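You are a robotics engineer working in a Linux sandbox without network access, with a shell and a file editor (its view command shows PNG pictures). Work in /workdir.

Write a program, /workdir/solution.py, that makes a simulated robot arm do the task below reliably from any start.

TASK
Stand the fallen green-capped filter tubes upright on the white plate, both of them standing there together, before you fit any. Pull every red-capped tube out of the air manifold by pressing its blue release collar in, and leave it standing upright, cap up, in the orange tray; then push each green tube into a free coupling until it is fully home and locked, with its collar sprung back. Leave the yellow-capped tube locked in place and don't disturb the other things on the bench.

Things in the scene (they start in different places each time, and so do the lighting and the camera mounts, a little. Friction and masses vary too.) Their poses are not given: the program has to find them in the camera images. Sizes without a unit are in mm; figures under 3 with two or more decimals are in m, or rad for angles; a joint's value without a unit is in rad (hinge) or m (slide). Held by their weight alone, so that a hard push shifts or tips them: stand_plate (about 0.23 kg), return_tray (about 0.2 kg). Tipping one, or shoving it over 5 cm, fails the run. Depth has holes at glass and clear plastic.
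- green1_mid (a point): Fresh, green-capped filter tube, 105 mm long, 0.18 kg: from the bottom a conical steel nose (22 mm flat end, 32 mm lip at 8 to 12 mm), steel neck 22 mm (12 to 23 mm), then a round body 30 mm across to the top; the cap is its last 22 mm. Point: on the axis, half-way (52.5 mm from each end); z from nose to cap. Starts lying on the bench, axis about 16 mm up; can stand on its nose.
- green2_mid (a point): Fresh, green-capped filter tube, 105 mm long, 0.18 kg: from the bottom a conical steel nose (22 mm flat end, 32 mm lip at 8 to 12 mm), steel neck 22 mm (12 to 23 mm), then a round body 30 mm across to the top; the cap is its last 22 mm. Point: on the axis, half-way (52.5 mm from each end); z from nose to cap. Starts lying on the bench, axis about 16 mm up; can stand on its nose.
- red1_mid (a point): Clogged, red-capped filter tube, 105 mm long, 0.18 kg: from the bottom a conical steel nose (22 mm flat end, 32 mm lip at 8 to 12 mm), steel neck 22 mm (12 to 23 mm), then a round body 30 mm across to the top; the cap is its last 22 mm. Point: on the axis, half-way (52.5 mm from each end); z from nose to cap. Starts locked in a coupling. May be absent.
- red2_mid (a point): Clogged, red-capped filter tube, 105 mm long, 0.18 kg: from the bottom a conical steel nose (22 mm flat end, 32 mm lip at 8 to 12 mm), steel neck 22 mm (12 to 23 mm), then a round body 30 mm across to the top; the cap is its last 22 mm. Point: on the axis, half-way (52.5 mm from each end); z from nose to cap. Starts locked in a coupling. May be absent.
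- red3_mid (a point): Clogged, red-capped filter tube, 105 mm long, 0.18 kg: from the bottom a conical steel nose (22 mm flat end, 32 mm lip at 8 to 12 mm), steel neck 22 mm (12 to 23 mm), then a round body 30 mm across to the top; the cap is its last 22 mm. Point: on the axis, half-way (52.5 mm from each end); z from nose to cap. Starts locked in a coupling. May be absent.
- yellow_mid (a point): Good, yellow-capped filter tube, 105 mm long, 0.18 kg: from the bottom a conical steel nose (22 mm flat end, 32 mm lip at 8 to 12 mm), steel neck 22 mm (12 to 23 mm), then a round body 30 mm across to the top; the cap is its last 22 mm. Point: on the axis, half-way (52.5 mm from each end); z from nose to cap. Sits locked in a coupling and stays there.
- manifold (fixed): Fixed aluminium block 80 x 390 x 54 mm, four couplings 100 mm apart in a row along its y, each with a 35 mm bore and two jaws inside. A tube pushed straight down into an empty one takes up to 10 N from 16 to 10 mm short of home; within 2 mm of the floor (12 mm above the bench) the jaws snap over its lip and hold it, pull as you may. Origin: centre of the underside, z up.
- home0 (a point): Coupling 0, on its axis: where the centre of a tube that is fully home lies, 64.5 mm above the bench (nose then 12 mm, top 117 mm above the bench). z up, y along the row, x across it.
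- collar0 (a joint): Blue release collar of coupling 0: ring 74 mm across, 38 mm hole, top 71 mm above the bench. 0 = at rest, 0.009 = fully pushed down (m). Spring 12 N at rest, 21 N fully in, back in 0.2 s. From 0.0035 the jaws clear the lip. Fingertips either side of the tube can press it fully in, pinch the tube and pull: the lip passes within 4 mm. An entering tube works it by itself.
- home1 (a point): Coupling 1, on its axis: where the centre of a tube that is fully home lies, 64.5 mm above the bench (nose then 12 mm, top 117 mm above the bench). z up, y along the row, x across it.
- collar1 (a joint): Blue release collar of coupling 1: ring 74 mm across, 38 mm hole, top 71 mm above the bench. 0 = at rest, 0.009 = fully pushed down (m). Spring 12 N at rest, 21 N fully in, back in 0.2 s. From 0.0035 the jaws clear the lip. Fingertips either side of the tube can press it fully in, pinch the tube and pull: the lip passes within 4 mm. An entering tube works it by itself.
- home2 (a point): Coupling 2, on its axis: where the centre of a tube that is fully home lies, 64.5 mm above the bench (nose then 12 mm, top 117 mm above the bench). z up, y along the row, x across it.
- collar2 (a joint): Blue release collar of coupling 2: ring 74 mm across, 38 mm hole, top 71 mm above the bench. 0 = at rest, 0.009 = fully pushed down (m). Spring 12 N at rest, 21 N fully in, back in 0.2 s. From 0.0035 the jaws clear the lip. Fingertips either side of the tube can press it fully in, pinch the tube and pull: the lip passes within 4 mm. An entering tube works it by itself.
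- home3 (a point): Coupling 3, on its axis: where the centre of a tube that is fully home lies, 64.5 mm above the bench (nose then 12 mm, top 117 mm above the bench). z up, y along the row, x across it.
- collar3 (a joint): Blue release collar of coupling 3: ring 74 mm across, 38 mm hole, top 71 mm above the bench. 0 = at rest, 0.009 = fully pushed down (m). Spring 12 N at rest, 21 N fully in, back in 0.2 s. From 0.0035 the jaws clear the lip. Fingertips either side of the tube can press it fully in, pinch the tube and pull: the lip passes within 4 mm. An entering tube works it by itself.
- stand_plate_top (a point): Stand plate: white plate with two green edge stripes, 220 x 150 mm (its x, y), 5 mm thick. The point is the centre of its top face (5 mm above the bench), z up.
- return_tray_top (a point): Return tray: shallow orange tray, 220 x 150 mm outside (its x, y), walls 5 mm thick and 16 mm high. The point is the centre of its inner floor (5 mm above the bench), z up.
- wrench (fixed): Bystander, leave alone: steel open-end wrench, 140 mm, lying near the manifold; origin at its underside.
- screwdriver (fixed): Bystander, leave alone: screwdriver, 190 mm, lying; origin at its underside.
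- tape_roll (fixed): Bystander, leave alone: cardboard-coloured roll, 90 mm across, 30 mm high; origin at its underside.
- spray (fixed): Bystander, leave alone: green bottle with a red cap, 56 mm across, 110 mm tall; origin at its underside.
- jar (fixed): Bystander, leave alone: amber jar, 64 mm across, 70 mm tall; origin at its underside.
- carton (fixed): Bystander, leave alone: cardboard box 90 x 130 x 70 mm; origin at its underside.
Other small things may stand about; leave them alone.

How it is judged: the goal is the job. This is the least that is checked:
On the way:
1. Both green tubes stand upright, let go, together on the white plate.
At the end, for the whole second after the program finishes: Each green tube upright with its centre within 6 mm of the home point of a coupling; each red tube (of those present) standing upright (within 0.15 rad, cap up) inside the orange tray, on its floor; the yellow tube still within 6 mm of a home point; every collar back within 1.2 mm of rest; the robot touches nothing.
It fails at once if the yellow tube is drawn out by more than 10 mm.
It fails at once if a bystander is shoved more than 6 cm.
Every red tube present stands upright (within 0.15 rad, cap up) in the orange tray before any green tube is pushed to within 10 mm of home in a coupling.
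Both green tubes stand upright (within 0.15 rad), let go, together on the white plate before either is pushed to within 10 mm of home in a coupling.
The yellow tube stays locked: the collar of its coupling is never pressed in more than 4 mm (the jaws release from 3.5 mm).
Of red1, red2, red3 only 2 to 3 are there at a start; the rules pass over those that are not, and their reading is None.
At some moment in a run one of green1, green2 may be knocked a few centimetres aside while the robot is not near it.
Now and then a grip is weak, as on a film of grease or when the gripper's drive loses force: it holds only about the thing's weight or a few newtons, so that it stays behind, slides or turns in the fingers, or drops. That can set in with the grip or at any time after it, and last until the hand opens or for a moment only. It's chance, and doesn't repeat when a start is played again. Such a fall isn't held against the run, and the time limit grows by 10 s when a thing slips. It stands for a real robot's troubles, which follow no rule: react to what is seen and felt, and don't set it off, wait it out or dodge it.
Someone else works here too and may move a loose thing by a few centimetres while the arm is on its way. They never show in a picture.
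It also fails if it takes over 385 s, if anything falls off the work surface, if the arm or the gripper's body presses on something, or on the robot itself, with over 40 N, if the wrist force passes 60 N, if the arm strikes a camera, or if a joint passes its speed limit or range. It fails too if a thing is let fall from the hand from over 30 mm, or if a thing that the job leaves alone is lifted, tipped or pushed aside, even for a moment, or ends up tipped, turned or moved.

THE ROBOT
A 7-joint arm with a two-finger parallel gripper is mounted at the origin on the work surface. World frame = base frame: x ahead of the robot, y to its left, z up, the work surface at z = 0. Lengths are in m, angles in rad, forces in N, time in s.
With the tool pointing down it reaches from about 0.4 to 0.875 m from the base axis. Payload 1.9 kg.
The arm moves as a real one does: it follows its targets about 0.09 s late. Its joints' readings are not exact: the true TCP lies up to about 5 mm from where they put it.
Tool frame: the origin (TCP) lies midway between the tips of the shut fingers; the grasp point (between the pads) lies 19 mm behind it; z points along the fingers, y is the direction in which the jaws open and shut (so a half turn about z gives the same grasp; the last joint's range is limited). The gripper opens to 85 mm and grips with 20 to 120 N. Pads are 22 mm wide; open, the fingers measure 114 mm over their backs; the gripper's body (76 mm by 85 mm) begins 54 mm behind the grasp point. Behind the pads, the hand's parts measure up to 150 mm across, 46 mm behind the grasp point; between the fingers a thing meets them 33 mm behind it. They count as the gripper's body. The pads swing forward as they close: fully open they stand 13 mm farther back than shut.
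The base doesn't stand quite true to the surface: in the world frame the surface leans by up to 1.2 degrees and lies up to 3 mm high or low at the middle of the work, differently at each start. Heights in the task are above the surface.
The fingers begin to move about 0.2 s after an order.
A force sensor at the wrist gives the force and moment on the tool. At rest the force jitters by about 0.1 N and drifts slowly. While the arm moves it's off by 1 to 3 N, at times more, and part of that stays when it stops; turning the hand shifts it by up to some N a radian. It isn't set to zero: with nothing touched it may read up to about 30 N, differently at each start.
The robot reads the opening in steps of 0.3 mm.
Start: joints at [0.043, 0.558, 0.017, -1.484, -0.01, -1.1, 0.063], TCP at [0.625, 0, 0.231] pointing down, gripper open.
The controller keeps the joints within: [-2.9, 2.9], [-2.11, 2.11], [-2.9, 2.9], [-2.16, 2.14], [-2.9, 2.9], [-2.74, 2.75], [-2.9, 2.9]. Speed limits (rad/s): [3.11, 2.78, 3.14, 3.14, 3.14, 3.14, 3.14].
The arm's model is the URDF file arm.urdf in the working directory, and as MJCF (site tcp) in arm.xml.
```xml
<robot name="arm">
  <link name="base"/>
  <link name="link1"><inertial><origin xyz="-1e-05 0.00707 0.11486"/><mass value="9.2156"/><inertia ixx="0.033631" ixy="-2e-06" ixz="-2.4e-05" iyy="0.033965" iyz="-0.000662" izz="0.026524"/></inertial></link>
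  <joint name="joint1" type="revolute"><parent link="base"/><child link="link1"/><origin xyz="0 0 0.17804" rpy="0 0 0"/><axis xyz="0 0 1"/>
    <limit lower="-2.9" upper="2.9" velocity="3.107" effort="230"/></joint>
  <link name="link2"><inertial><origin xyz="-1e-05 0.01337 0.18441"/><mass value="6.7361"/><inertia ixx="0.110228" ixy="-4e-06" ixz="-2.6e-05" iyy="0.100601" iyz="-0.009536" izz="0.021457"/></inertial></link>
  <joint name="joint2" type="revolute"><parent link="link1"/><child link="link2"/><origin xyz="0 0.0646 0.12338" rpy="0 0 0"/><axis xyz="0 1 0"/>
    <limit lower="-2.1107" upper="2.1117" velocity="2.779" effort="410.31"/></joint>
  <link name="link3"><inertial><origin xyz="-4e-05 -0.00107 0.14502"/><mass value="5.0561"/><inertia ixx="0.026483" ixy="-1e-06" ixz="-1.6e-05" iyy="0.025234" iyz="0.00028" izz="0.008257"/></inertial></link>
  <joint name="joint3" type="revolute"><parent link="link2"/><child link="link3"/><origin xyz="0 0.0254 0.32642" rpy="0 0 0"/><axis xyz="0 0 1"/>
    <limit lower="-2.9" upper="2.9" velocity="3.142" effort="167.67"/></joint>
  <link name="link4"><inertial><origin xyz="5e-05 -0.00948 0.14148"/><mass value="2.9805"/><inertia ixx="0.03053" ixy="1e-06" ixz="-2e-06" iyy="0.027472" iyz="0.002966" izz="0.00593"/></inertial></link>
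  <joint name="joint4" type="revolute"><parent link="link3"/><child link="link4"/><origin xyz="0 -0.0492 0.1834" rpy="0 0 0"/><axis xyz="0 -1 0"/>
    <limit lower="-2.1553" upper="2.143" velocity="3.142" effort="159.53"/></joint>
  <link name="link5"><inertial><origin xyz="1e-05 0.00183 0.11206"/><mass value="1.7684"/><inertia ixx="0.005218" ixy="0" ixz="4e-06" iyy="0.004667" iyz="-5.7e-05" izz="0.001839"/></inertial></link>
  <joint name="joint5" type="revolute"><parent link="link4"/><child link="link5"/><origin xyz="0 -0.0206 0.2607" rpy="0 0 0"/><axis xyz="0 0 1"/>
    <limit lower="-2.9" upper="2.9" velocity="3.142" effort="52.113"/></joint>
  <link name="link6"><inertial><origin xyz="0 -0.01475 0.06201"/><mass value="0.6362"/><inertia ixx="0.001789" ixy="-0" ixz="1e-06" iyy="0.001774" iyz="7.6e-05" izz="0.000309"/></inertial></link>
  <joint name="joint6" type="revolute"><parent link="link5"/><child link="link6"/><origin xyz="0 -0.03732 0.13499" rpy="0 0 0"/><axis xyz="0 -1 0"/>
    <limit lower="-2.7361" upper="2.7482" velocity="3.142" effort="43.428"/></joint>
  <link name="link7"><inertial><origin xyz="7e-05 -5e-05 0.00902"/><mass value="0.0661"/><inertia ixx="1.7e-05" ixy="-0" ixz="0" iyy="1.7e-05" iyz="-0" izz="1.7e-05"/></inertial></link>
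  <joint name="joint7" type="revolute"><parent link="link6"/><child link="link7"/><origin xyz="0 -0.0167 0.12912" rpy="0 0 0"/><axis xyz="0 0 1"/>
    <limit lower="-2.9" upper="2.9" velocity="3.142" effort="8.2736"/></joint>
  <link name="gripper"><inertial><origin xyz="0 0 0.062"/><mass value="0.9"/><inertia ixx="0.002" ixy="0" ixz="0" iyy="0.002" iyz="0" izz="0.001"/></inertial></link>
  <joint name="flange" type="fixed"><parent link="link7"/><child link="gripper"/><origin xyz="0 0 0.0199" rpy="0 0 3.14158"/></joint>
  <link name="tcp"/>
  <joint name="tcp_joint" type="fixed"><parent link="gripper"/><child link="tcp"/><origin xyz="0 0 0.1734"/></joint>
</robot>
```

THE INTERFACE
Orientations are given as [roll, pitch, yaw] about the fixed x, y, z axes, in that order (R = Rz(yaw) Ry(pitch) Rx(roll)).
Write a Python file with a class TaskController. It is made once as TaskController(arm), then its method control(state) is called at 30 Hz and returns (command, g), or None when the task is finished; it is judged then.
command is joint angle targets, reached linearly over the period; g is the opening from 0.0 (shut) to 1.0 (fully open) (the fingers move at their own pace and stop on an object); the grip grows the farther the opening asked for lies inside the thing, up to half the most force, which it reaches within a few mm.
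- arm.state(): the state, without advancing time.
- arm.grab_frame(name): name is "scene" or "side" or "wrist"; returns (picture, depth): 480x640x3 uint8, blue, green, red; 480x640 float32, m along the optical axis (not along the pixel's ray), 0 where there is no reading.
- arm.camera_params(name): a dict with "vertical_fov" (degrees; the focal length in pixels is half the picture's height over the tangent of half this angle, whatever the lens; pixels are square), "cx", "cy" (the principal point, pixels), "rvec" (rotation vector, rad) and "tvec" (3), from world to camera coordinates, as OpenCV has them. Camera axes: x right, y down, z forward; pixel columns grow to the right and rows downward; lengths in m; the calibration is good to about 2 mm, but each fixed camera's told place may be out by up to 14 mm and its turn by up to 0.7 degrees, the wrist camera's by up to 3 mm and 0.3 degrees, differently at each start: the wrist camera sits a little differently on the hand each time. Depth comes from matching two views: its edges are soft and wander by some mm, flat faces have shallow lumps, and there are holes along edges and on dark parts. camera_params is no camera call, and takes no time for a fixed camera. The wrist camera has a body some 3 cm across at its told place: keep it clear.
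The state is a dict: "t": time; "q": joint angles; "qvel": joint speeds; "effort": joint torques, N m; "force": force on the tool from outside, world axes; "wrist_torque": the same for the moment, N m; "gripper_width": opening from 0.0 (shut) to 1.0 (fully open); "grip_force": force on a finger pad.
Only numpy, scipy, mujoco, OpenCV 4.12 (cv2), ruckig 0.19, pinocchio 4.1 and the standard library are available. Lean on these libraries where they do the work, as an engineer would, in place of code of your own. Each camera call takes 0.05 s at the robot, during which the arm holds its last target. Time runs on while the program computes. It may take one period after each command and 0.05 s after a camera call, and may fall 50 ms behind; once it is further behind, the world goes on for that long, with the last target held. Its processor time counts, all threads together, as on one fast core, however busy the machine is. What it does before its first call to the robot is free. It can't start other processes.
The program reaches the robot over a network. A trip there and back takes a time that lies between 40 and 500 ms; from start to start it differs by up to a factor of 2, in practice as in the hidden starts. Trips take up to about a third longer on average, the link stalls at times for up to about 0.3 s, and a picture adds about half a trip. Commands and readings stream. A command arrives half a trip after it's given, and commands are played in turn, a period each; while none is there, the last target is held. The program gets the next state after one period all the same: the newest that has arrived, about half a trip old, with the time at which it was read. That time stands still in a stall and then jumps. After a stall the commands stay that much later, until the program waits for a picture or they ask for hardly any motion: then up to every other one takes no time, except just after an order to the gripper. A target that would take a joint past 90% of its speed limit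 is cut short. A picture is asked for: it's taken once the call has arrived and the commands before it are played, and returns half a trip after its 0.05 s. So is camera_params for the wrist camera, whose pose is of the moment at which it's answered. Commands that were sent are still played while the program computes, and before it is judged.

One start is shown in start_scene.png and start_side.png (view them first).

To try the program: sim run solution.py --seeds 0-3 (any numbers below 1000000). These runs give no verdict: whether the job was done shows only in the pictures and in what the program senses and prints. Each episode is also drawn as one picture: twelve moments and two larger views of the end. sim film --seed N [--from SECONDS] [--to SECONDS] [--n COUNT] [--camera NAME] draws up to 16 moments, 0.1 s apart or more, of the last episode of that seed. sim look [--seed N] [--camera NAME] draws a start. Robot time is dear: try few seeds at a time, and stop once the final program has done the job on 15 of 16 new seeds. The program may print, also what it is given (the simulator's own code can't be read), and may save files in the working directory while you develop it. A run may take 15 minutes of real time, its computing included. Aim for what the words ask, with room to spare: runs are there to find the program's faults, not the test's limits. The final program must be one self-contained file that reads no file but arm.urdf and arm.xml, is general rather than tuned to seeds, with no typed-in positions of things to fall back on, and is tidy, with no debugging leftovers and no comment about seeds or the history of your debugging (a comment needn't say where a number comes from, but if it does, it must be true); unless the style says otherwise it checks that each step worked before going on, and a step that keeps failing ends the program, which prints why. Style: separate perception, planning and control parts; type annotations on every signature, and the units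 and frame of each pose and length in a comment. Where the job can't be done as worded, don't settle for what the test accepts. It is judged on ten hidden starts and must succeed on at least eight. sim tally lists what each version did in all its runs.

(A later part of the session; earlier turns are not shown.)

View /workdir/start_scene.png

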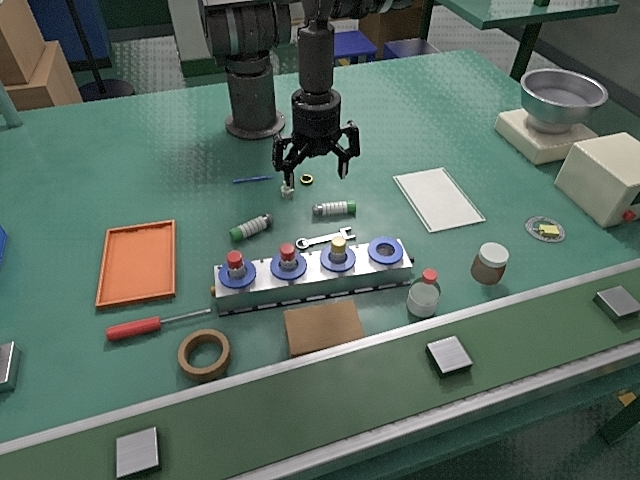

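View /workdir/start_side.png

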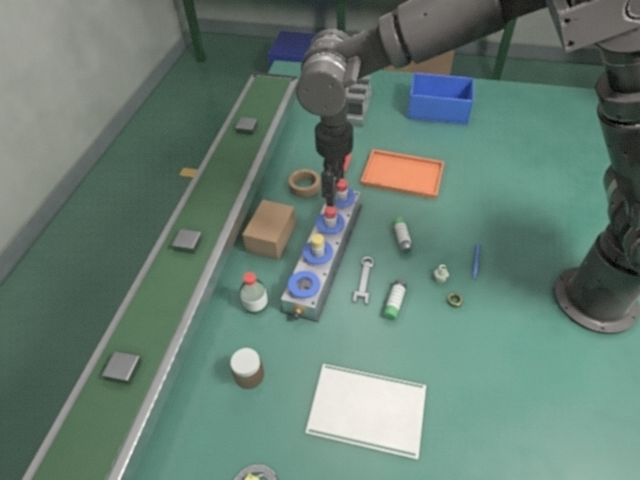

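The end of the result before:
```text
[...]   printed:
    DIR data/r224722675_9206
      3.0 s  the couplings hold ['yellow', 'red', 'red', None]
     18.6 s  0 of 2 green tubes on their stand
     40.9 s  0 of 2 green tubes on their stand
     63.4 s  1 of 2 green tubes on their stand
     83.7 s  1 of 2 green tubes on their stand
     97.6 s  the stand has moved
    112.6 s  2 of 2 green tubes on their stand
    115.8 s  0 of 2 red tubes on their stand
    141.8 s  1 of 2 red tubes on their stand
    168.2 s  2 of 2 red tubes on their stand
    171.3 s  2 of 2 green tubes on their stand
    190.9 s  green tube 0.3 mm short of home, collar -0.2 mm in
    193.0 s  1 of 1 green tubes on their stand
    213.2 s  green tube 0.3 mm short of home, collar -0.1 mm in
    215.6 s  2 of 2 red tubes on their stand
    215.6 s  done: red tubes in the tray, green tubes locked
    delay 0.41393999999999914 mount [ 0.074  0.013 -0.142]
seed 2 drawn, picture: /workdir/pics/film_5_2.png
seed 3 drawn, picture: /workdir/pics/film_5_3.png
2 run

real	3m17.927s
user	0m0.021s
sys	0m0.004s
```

```bash
cd /workdir; python3 -c "
from dev.tools import *
a,b=sorted(glob.glob('data/r2247226*'))
for d in(a,b):peaks(d);print()
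sheet(a,19,90,'m2.png',cols=6,s=.45);sheet(b,18,115,'m3.png',cols=6,s=.45);show(b,29,41)"; sim film --seed 3 --from 33 --to 41 --n 16 --camera side
```

View /workdir/m2.png

View /workdir/m3.png

View /workdir/m.png

View /workdir/pics/film_5_3.png

```text
  15.2-  15.8  13.8 [-0.8  1.8 13.6] calibrate/move_straight/follow
  15.8-  15.9  13.8 [ 0.5 -6.5 12.2] survey/calibrate/wait
  37.5-  38.3  16.6 [-4.2 -1.5 16. ] let_go/move_fingers/wait
  60.5-  61.3  20.9 [-4.5 -3.5 20.1] let_go/move_fingers/wait
  82.0-  82.8  19.3 [-4.1 -1.8 18.8] let_go/move_fingers/wait
  94.3-  95.8  20.2 [-1.9  4.7 19.5] pull_out/press_collar/push
  95.8-  96.4  27.1 [-2.2  0.  27. ] pull_out/move_fingers/wait
  96.5-  96.6  27.2 [-2.5  0.1 27.1] bring_to_stand/pull_out/wait
  96.7- 104.7  27.2 [-2.5  0.  27.1] bring_to_stand/pull_out/push
 112.6- 113.4  16.5 [-0.5  4.6 15.9] let_go/move_fingers/wait
 121.7- 123.2  20.2 [-2.9  4.4 19.5] pull_out/press_collar/push
 123.2- 123.9  29.3 [-3.4 -0.8 29.1] pull_out/move_fingers/wait
 123.9- 124.1  29.2 [-3.2 -0.9 29. ] bring_to_stand/pull_out/wait
 124.1- 132.2  32.0 [-3.3  0.1 31.8] bring_to_stand/pull_out/push
 140.1- 140.9  14.2 [-1.9  2.1 13.9] let_go/move_fingers/wait
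 149.6- 151.1  19.6 [-3.2 -0.5 19.4] pull_out/press_collar/push
 151.1- 151.8  31.0 [-4.   1.5 30.7] pull_out/move_fingers/wait
 151.8- 152.0  31.2 [-4.   1.5 31. ] bring_to_stand/pull_out/wait
 152.0- 160.1  31.3 [-4.   1.7 31. ] bring_to_stand/pull_out/push
 169.4- 170.2  17.8 [-1.8  2.5 17.5] let_go/move_fingers/wait
 179.8- 180.6  17.5 [-2.6 -1.  17.3] pick_up/move_fingers/wait
 186.4- 193.6  16.8 [-2.7 -0.6 16.6] insert/lower/push
 193.6- 194.4  37.4 [-6.4  0.5 36.9] let_go/move_fingers/wait
 202.3- 203.1  17.8 [-3.  -4.1 17.1] pick_up/move_fingers/wait
 203.1- 204.3  13.7 [-0.5 -2.3 13.5] pick_up/move_straight/follow
 209.7- 216.9  15.7 [-1.5  3.8 15.2] insert/lower/push
 216.9- 217.7  29.0 [-4.4  4.2 28.3] let_go/move_fingers/wait

  14.7-  15.2  14.4 [-1.1  6.1 13. ] calibrate/move_straight/follow
  25.8-  26.6  12.1 [-0.2 -5.  11. ] pick_up/move_fingers/wait
  36.4-  37.2  15.0 [-3.  -5.  13.8] let_go/move_fingers/wait
  59.7-  60.4  16.3 [-3.2 -3.8 15.5] let_go/move_fingers/wait
  70.6-  71.4  13.5 [ 0.9  1.4 13.4] pick_up/move_fingers/wait
  79.7-  80.5  25.7 [-4.3  0.6 25.4] let_go/move_fingers/wait
 120.9- 122.3  20.3 [-3.4  3.3 19.7] pull_out/press_collar/push
 122.3- 122.9  32.1 [-4.5  3.5 31.6] pull_out/move_fingers/wait
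 123.0- 123.1  32.2 [-4.4  3.1 31.7] bring_to_stand/pull_out/wait
 123.2- 130.5  32.2 [-4.6  3.3 31.7] bring_to_stand/pull_out/push
 138.3- 139.0  15.7 [-1.7  2.3 15.4] let_go/move_fingers/wait
 147.2- 148.6  20.1 [-4.1  2.3 19.6] pull_out/press_collar/push
 148.6- 149.2  30.3 [-3.9 -1.  30. ] pull_out/move_fingers/wait
 149.3- 149.4  30.3 [-4.2 -1.  30. ] bring_to_stand/pull_out/wait
 149.5- 156.8  30.4 [-4.  -1.3 30.1] bring_to_stand/pull_out/push
 164.6- 165.4  14.9 [-2.   2.7 14.6] let_go/move_fingers/wait
 174.9- 175.7  17.1 [-2.9 -4.4 16.3] pick_up/move_fingers/wait
 181.5- 188.1  12.8 [-1.3 -0.3 12.8] insert/lower/push
 188.1- 188.9  18.5 [-3.7 -2.2 18. ] let_go/move_fingers/wait
 196.6- 197.4  19.9 [-2.4  0.9 19.8] pick_up/move_fingers/wait
 197.4- 198.5  14.8 [-0.7  1.4 14.7] pick_up/move_straight/follow
 210.3- 211.2  19.2 [-4.4  0.3 18.7] let_go/move_fingers/wait

picture: /workdir/pics/part_2_3.png
```

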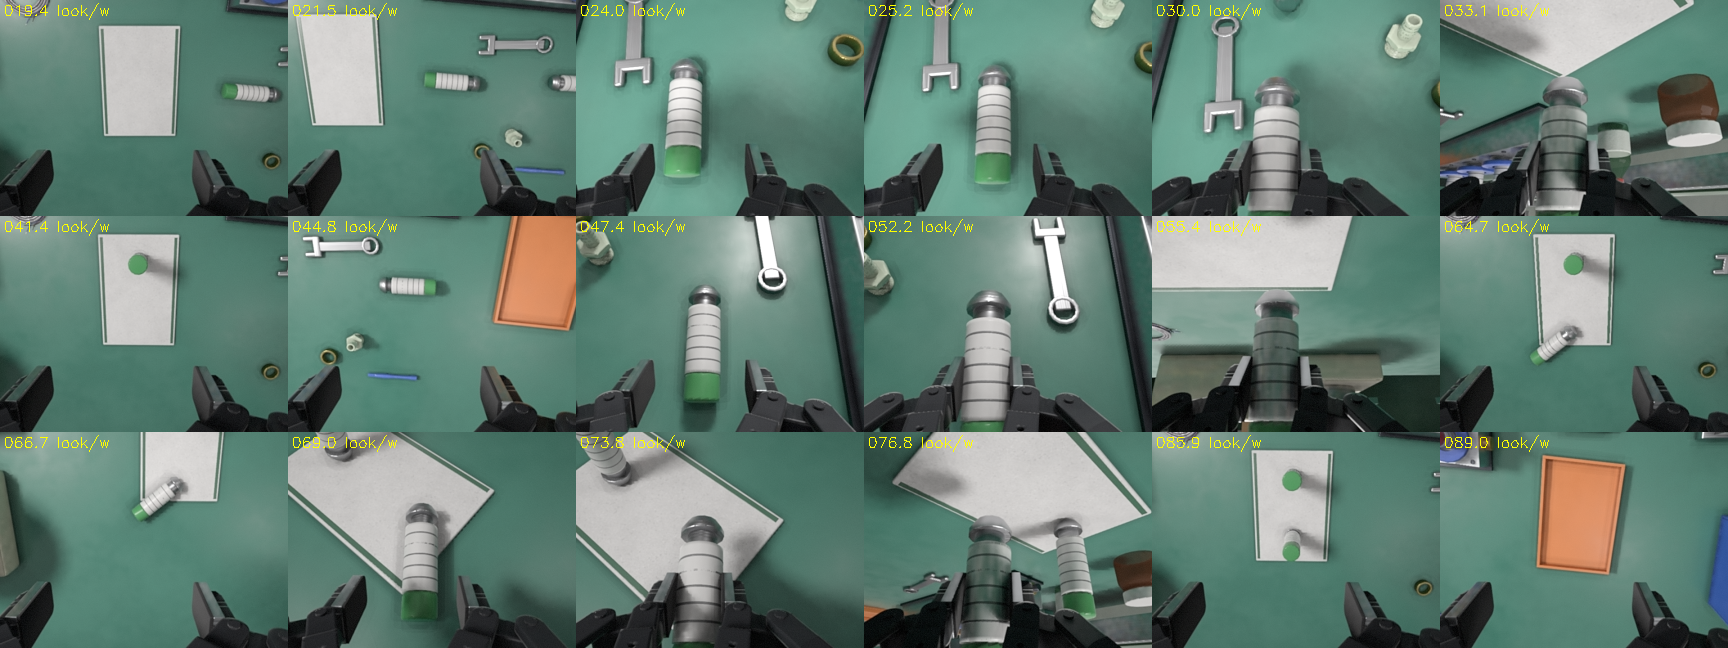

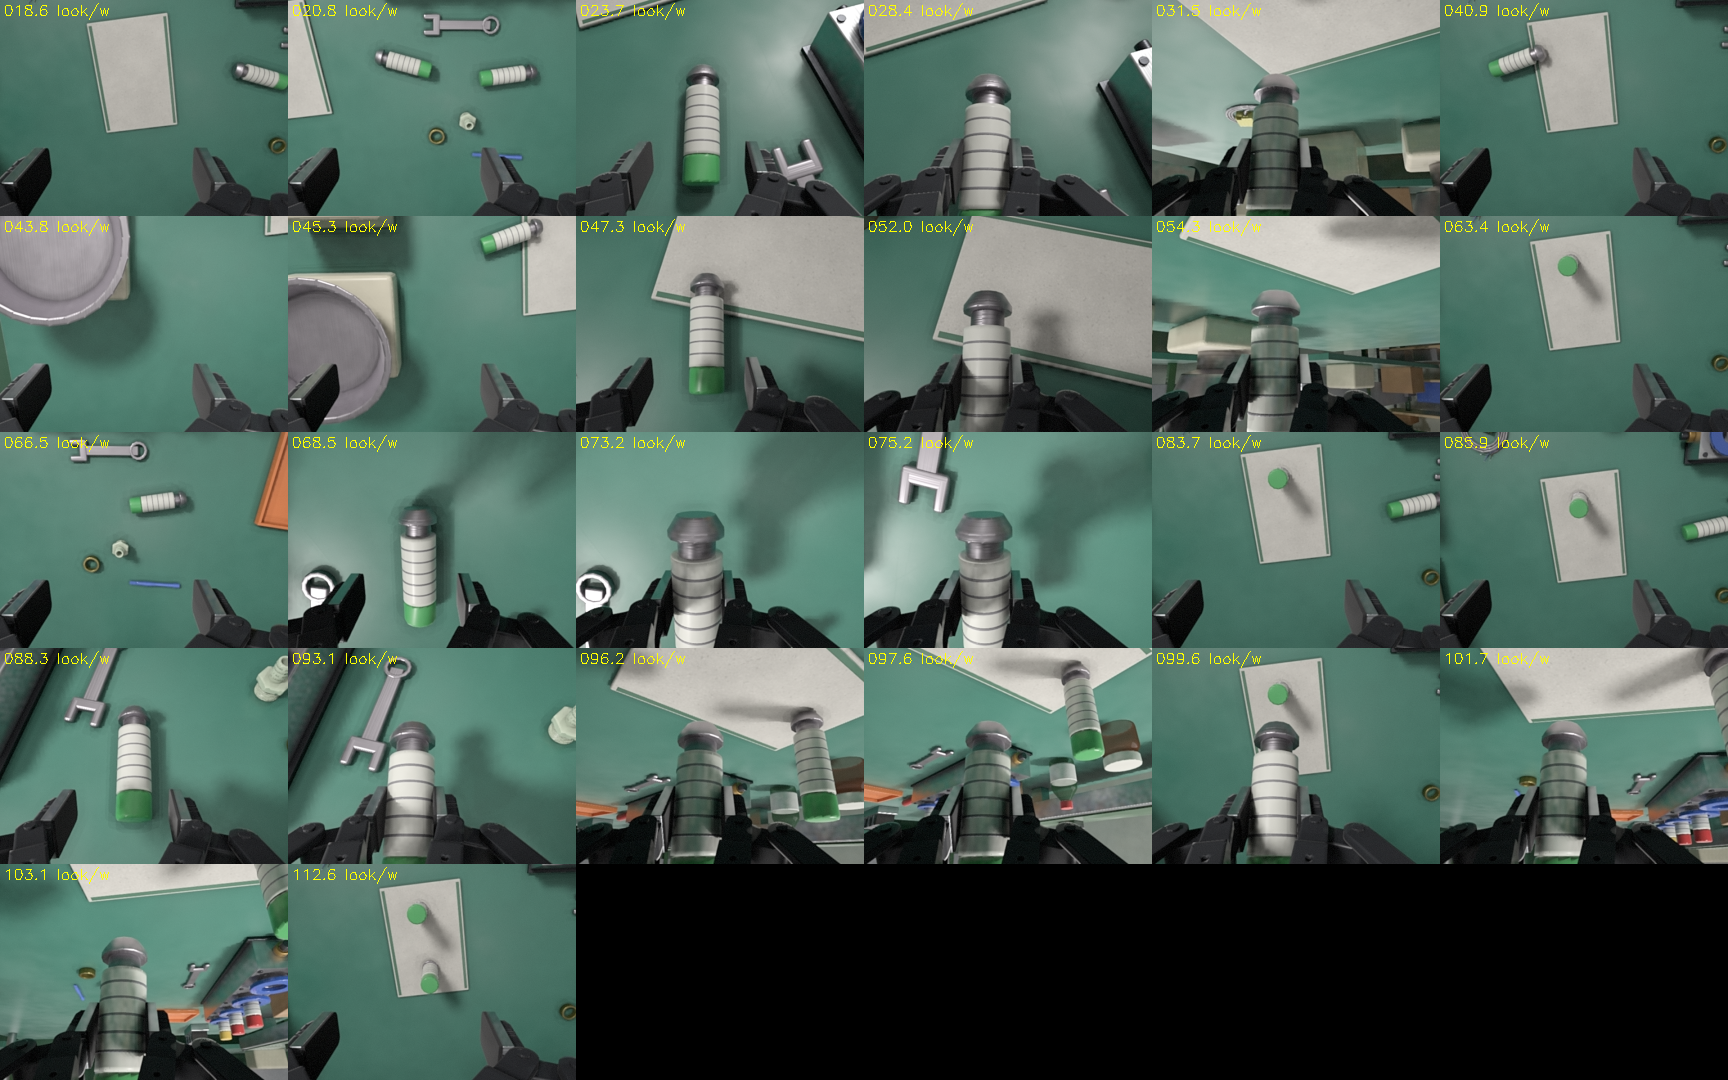

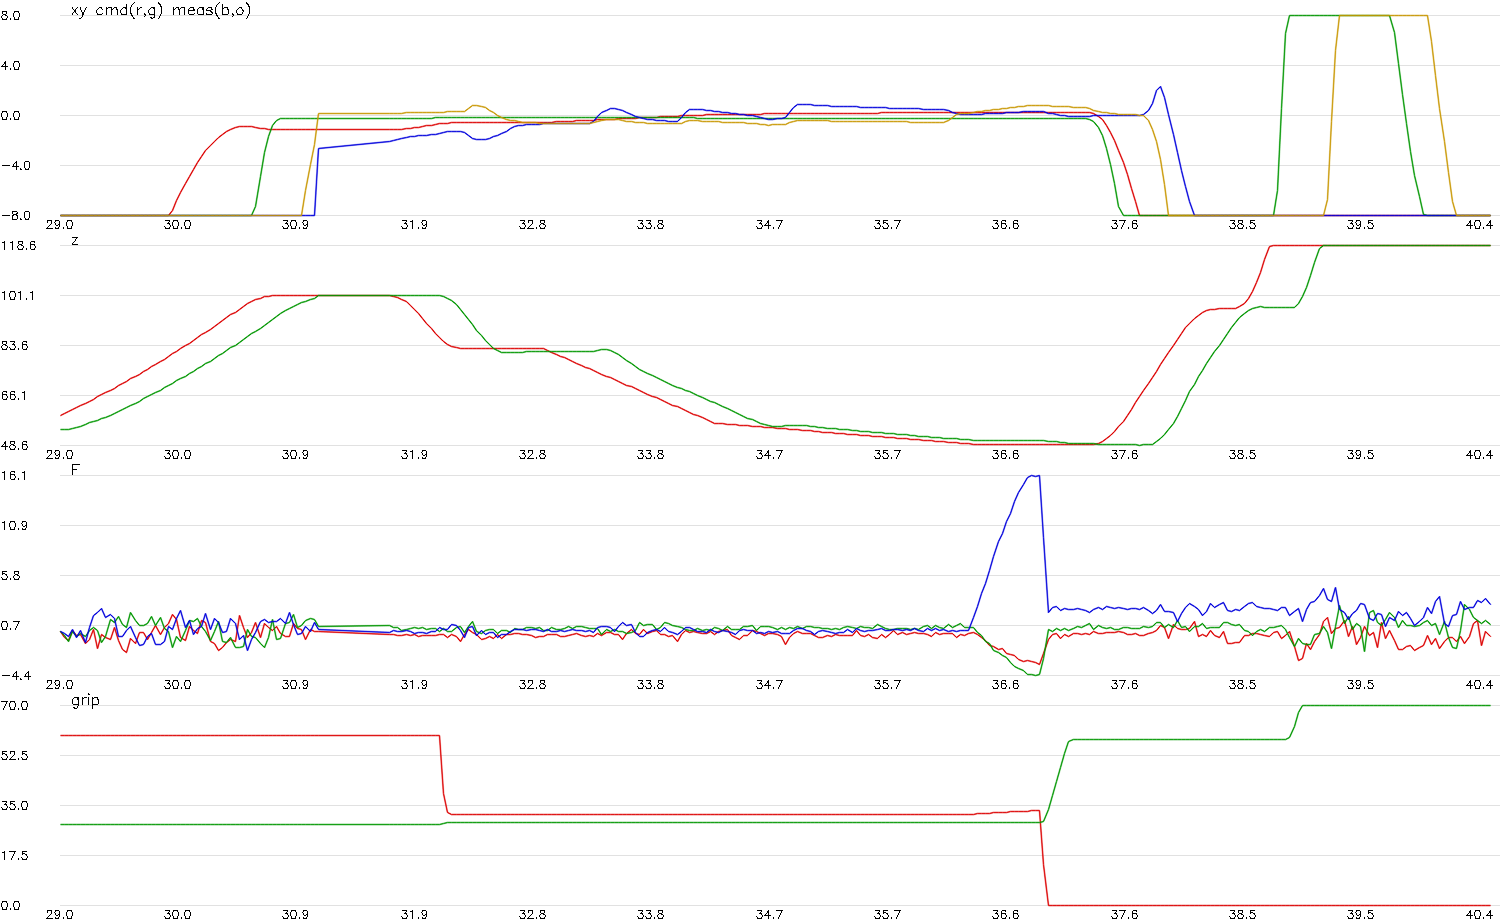

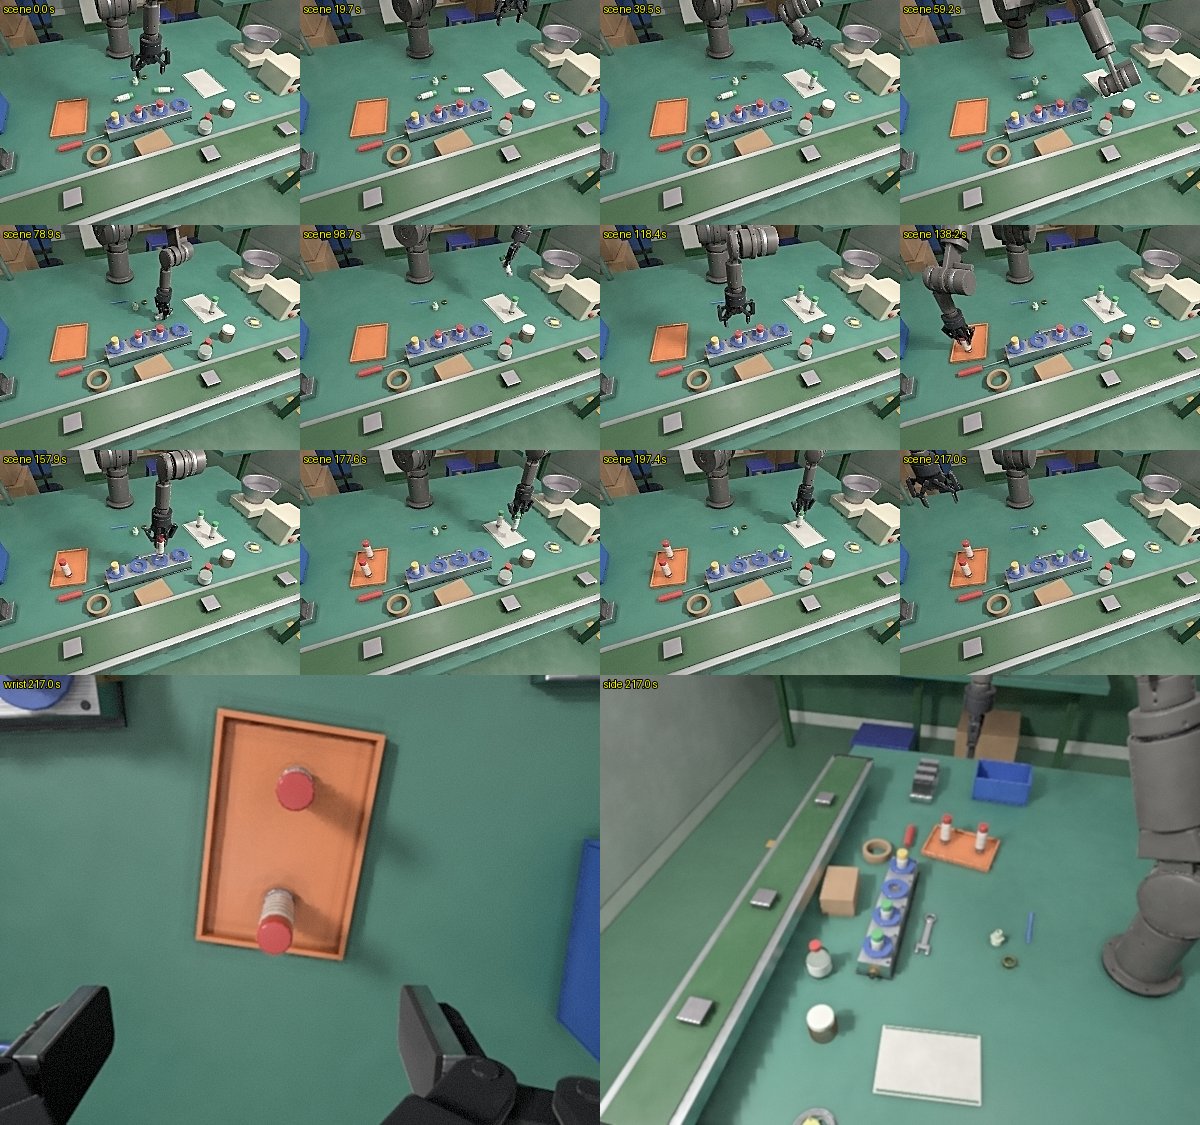

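```bash
cd /workdir; python3 -c "
from dev.tools import *
a,b=sorted(glob.glob('data/r2247226*'))
for d in(a,b):
  L=log(d)
  for tag,grp in itertools.groupby(L,key=lambda l:l['tag']):
    G=list(grp)
    if tag.endswith('lower/push') or tag.endswith('pull_out/push'):print(tag[-25:],G[0]['t'],'grip',np.percentile([l['grip_force'] for l in G],[0,50,100]).round(1),'lat',np.abs(np.array([l['force'] for l in G])-G[0]['force'])[:,:2].max(0).round(1))
show(a,185,196);show(a,122,134,'m2.png')
hm=HeightMap();K=Kinematics()
for f in views(b,0,104):
    v=load(f);h=Tube(**v.r['held']) if v.r['held'] else None
    if h:h=find_held_tube(v,h)
    hm.update(v,h)
    if h:
        print(f[-9:],h)
        if float(f[-9:-4])>95:
            P=Planner(K,hm,v.bench,np.array([.075,.013,-.143]));p=shifted(v.tool,-.048*v.bench.up);g=h.carried_by(p)
            print('   ',P.can_release(p),P.room_at(g.centre,.005),P.gap(transform(p,P.body),P.wide),P.gap(transform(p,finger_points(.058)),P.close),K.solve(p),K.solve(shifted(p,-.075*p[:3,2])))
cv2.imwrite('m3.png',cv2.resize(cv2.applyColorMap((hm.heights/.13*255).clip(0,255).astype('u1'),cv2.COLORMAP_TURBO)[::-1,::-1][80:350,100:600],None,fx=3,fy=3))
"
```

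View /workdir/m.png

View /workdir/m2.png

View /workdir/m3.png

```text
stand/put_down/lower/push 34.6 grip [31.4 31.4 31.6] lat [0.7 0.7]
stand/put_down/lower/push 56.7417 grip [31.7 31.7 31.8] lat [0.8 0.6]
stand/put_down/lower/push 78.2667 grip [27.3 27.3 27.7] lat [0.8 0.6]
ng_to_stand/pull_out/push 96.65 grip [50.5 50.6 61. ] lat [6.3 7.1]
stand/put_down/lower/push 110.2917 grip [50.6 50.6 51.3] lat [1.3 1.4]
ng_to_stand/pull_out/push 124.1083 grip [12.9 48.5 62.1] lat [6.5 4.1]
stand/put_down/lower/push 138.2 grip [48.8 48.8 48.8] lat [0.7 0.8]
ng_to_stand/pull_out/push 152.0333 grip [48.3 48.6 65. ] lat [8.7 8.5]
stand/put_down/lower/push 166.825 grip [48.7 48.7 49. ] lat [0.6 0.6]
attempt/insert/lower/push 186.425 grip [43.7 43.7 45.4] lat [2.9 2.7]
attempt/insert/lower/push 209.6917 grip [46.7 46.7 48.4] lat [2.3 8.5]
stand/put_down/lower/push 32.9 grip [31.8 31.8 32. ] lat [1.  0.8]
stand/put_down/lower/push 55.8917 grip [31.9 31.9 32. ] lat [0.6 0.8]
stand/put_down/lower/push 76.7333 grip [32.3 32.3 32.6] lat [1.  0.9]
stand/put_down/lower/push 104.3167 grip [32.2 32.3 32.3] lat [0.8 0.9]
ng_to_stand/pull_out/push 123.1583 grip [48.3 48.7 64. ] lat [9.3 4.5]
stand/put_down/lower/push 136.1417 grip [48.8 48.8 48.9] lat [0.9 1.4]
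ng_to_stand/pull_out/push 149.4667 grip [48.2 48.6 66.9] lat [8.1 2.5]
stand/put_down/lower/push 162.875 grip [48.7 48.8 49.2] lat [0.6 0.8]
attempt/insert/lower/push 181.5333 grip [42.2 42.2 43.6] lat [1.7 2.1]
attempt/insert/lower/push 203.5833 grip [48.6 48.7 49.9] lat [1.9 9.5]
028.4.pkl Tube(colour='green', centre=array([ 0.0001,  0.0002, -0.0079]), axis=array([-0.7656, -0.0088, -0.6433]))
031.5.pkl Tube(colour='green', centre=array([ 0.    ,  0.0003, -0.0081]), axis=array([-0.7666, -0.002 , -0.6421]))
052.0.pkl Tube(colour='green', centre=array([-0.0002,  0.0002, -0.0096]), axis=array([-0.864 , -0.0099, -0.5033]))
054.3.pkl Tube(colour='green', centre=array([-0.0003,  0.0002, -0.0098]), axis=array([-0.8626, -0.0093, -0.5058]))
073.2.pkl Tube(colour='green', centre=array([-0.0041,  0.0002, -0.013 ]), axis=array([-0.9999, -0.0033, -0.0101]))
075.2.pkl Tube(colour='green', centre=array([-0.0041,  0.0002, -0.013 ]), axis=array([-1.    ,  0.0005, -0.0089]))
093.1.pkl Tube(colour='green', centre=array([ 0.0005,  0.0004, -0.008 ]), axis=array([-0.7665, -0.0063, -0.6422]))
096.2.pkl Tube(colour='green', centre=array([ 0.0431, -0.0005,  0.0273]), axis=array([-0.7718,  0.0154, -0.6357]))
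    True 0.1041393297462587 0.059559029223916655 0.04478494124213161 [ 1.1499  0.9172  0.     -1.8683 -0.989  -1.0392 -0.3713] [ 1.2483  0.8574  0.     -1.7981 -0.858  -1.1497 -0.4605]
097.6.pkl Tube(colour='green', centre=array([ 0.0373, -0.0009,  0.0227]), axis=array([-0.7681,  0.0324, -0.6395]))
    True 0.09716480844420988 0.11654655723426 0.10183820624989146 [ 1.1576  0.8196  0.     -1.8769 -0.964  -1.0911 -0.425 ] [ 1.2566  0.7672  0.     -1.7968 -0.8444 -1.211  -0.506 ]
099.6.pkl Tube(colour='green', centre=array([ 0.0006,  0.0003, -0.0078]), axis=array([-0.7655, -0.0054, -0.6434]))
    True 0.034985711369071804 0.22641432775696924 0.27127306074439095 [ 0.7081  0.4927  0.     -1.4786 -0.0037 -1.1587  0.7087] [ 0.7085  0.4449  0.     -1.356  -0.0035 -1.329   0.7085]
101.7.pkl Tube(colour='green', centre=array([ 0.0376, -0.0004,  0.023 ]), axis=array([-0.7684,  0.0212, -0.6397]))
    True 0.10062305898749054 0.04669296375162743 0.04565942982800156 [ 1.0033  1.0817  0.     -1.327  -0.4328 -1.5071 -0.3479] [ 1.0443  1.0918  0.     -1.1379 -0.4058 -1.6829 -0.3932]
103.1.pkl Tube(colour='green', centre=array([ 0.0433, -0.0002,  0.0279]), axis=array([-0.7668,  0.0153, -0.6417]))
    True 0.09716480844420988 0.09450992275362202 0.09597849502873082 [ 1.0078  1.0092  0.     -1.3396 -0.4426 -1.561  -0.3571] [ 1.0498  1.028   0.     -1.14   -0.4195 -1.7389 -0.4032]
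```

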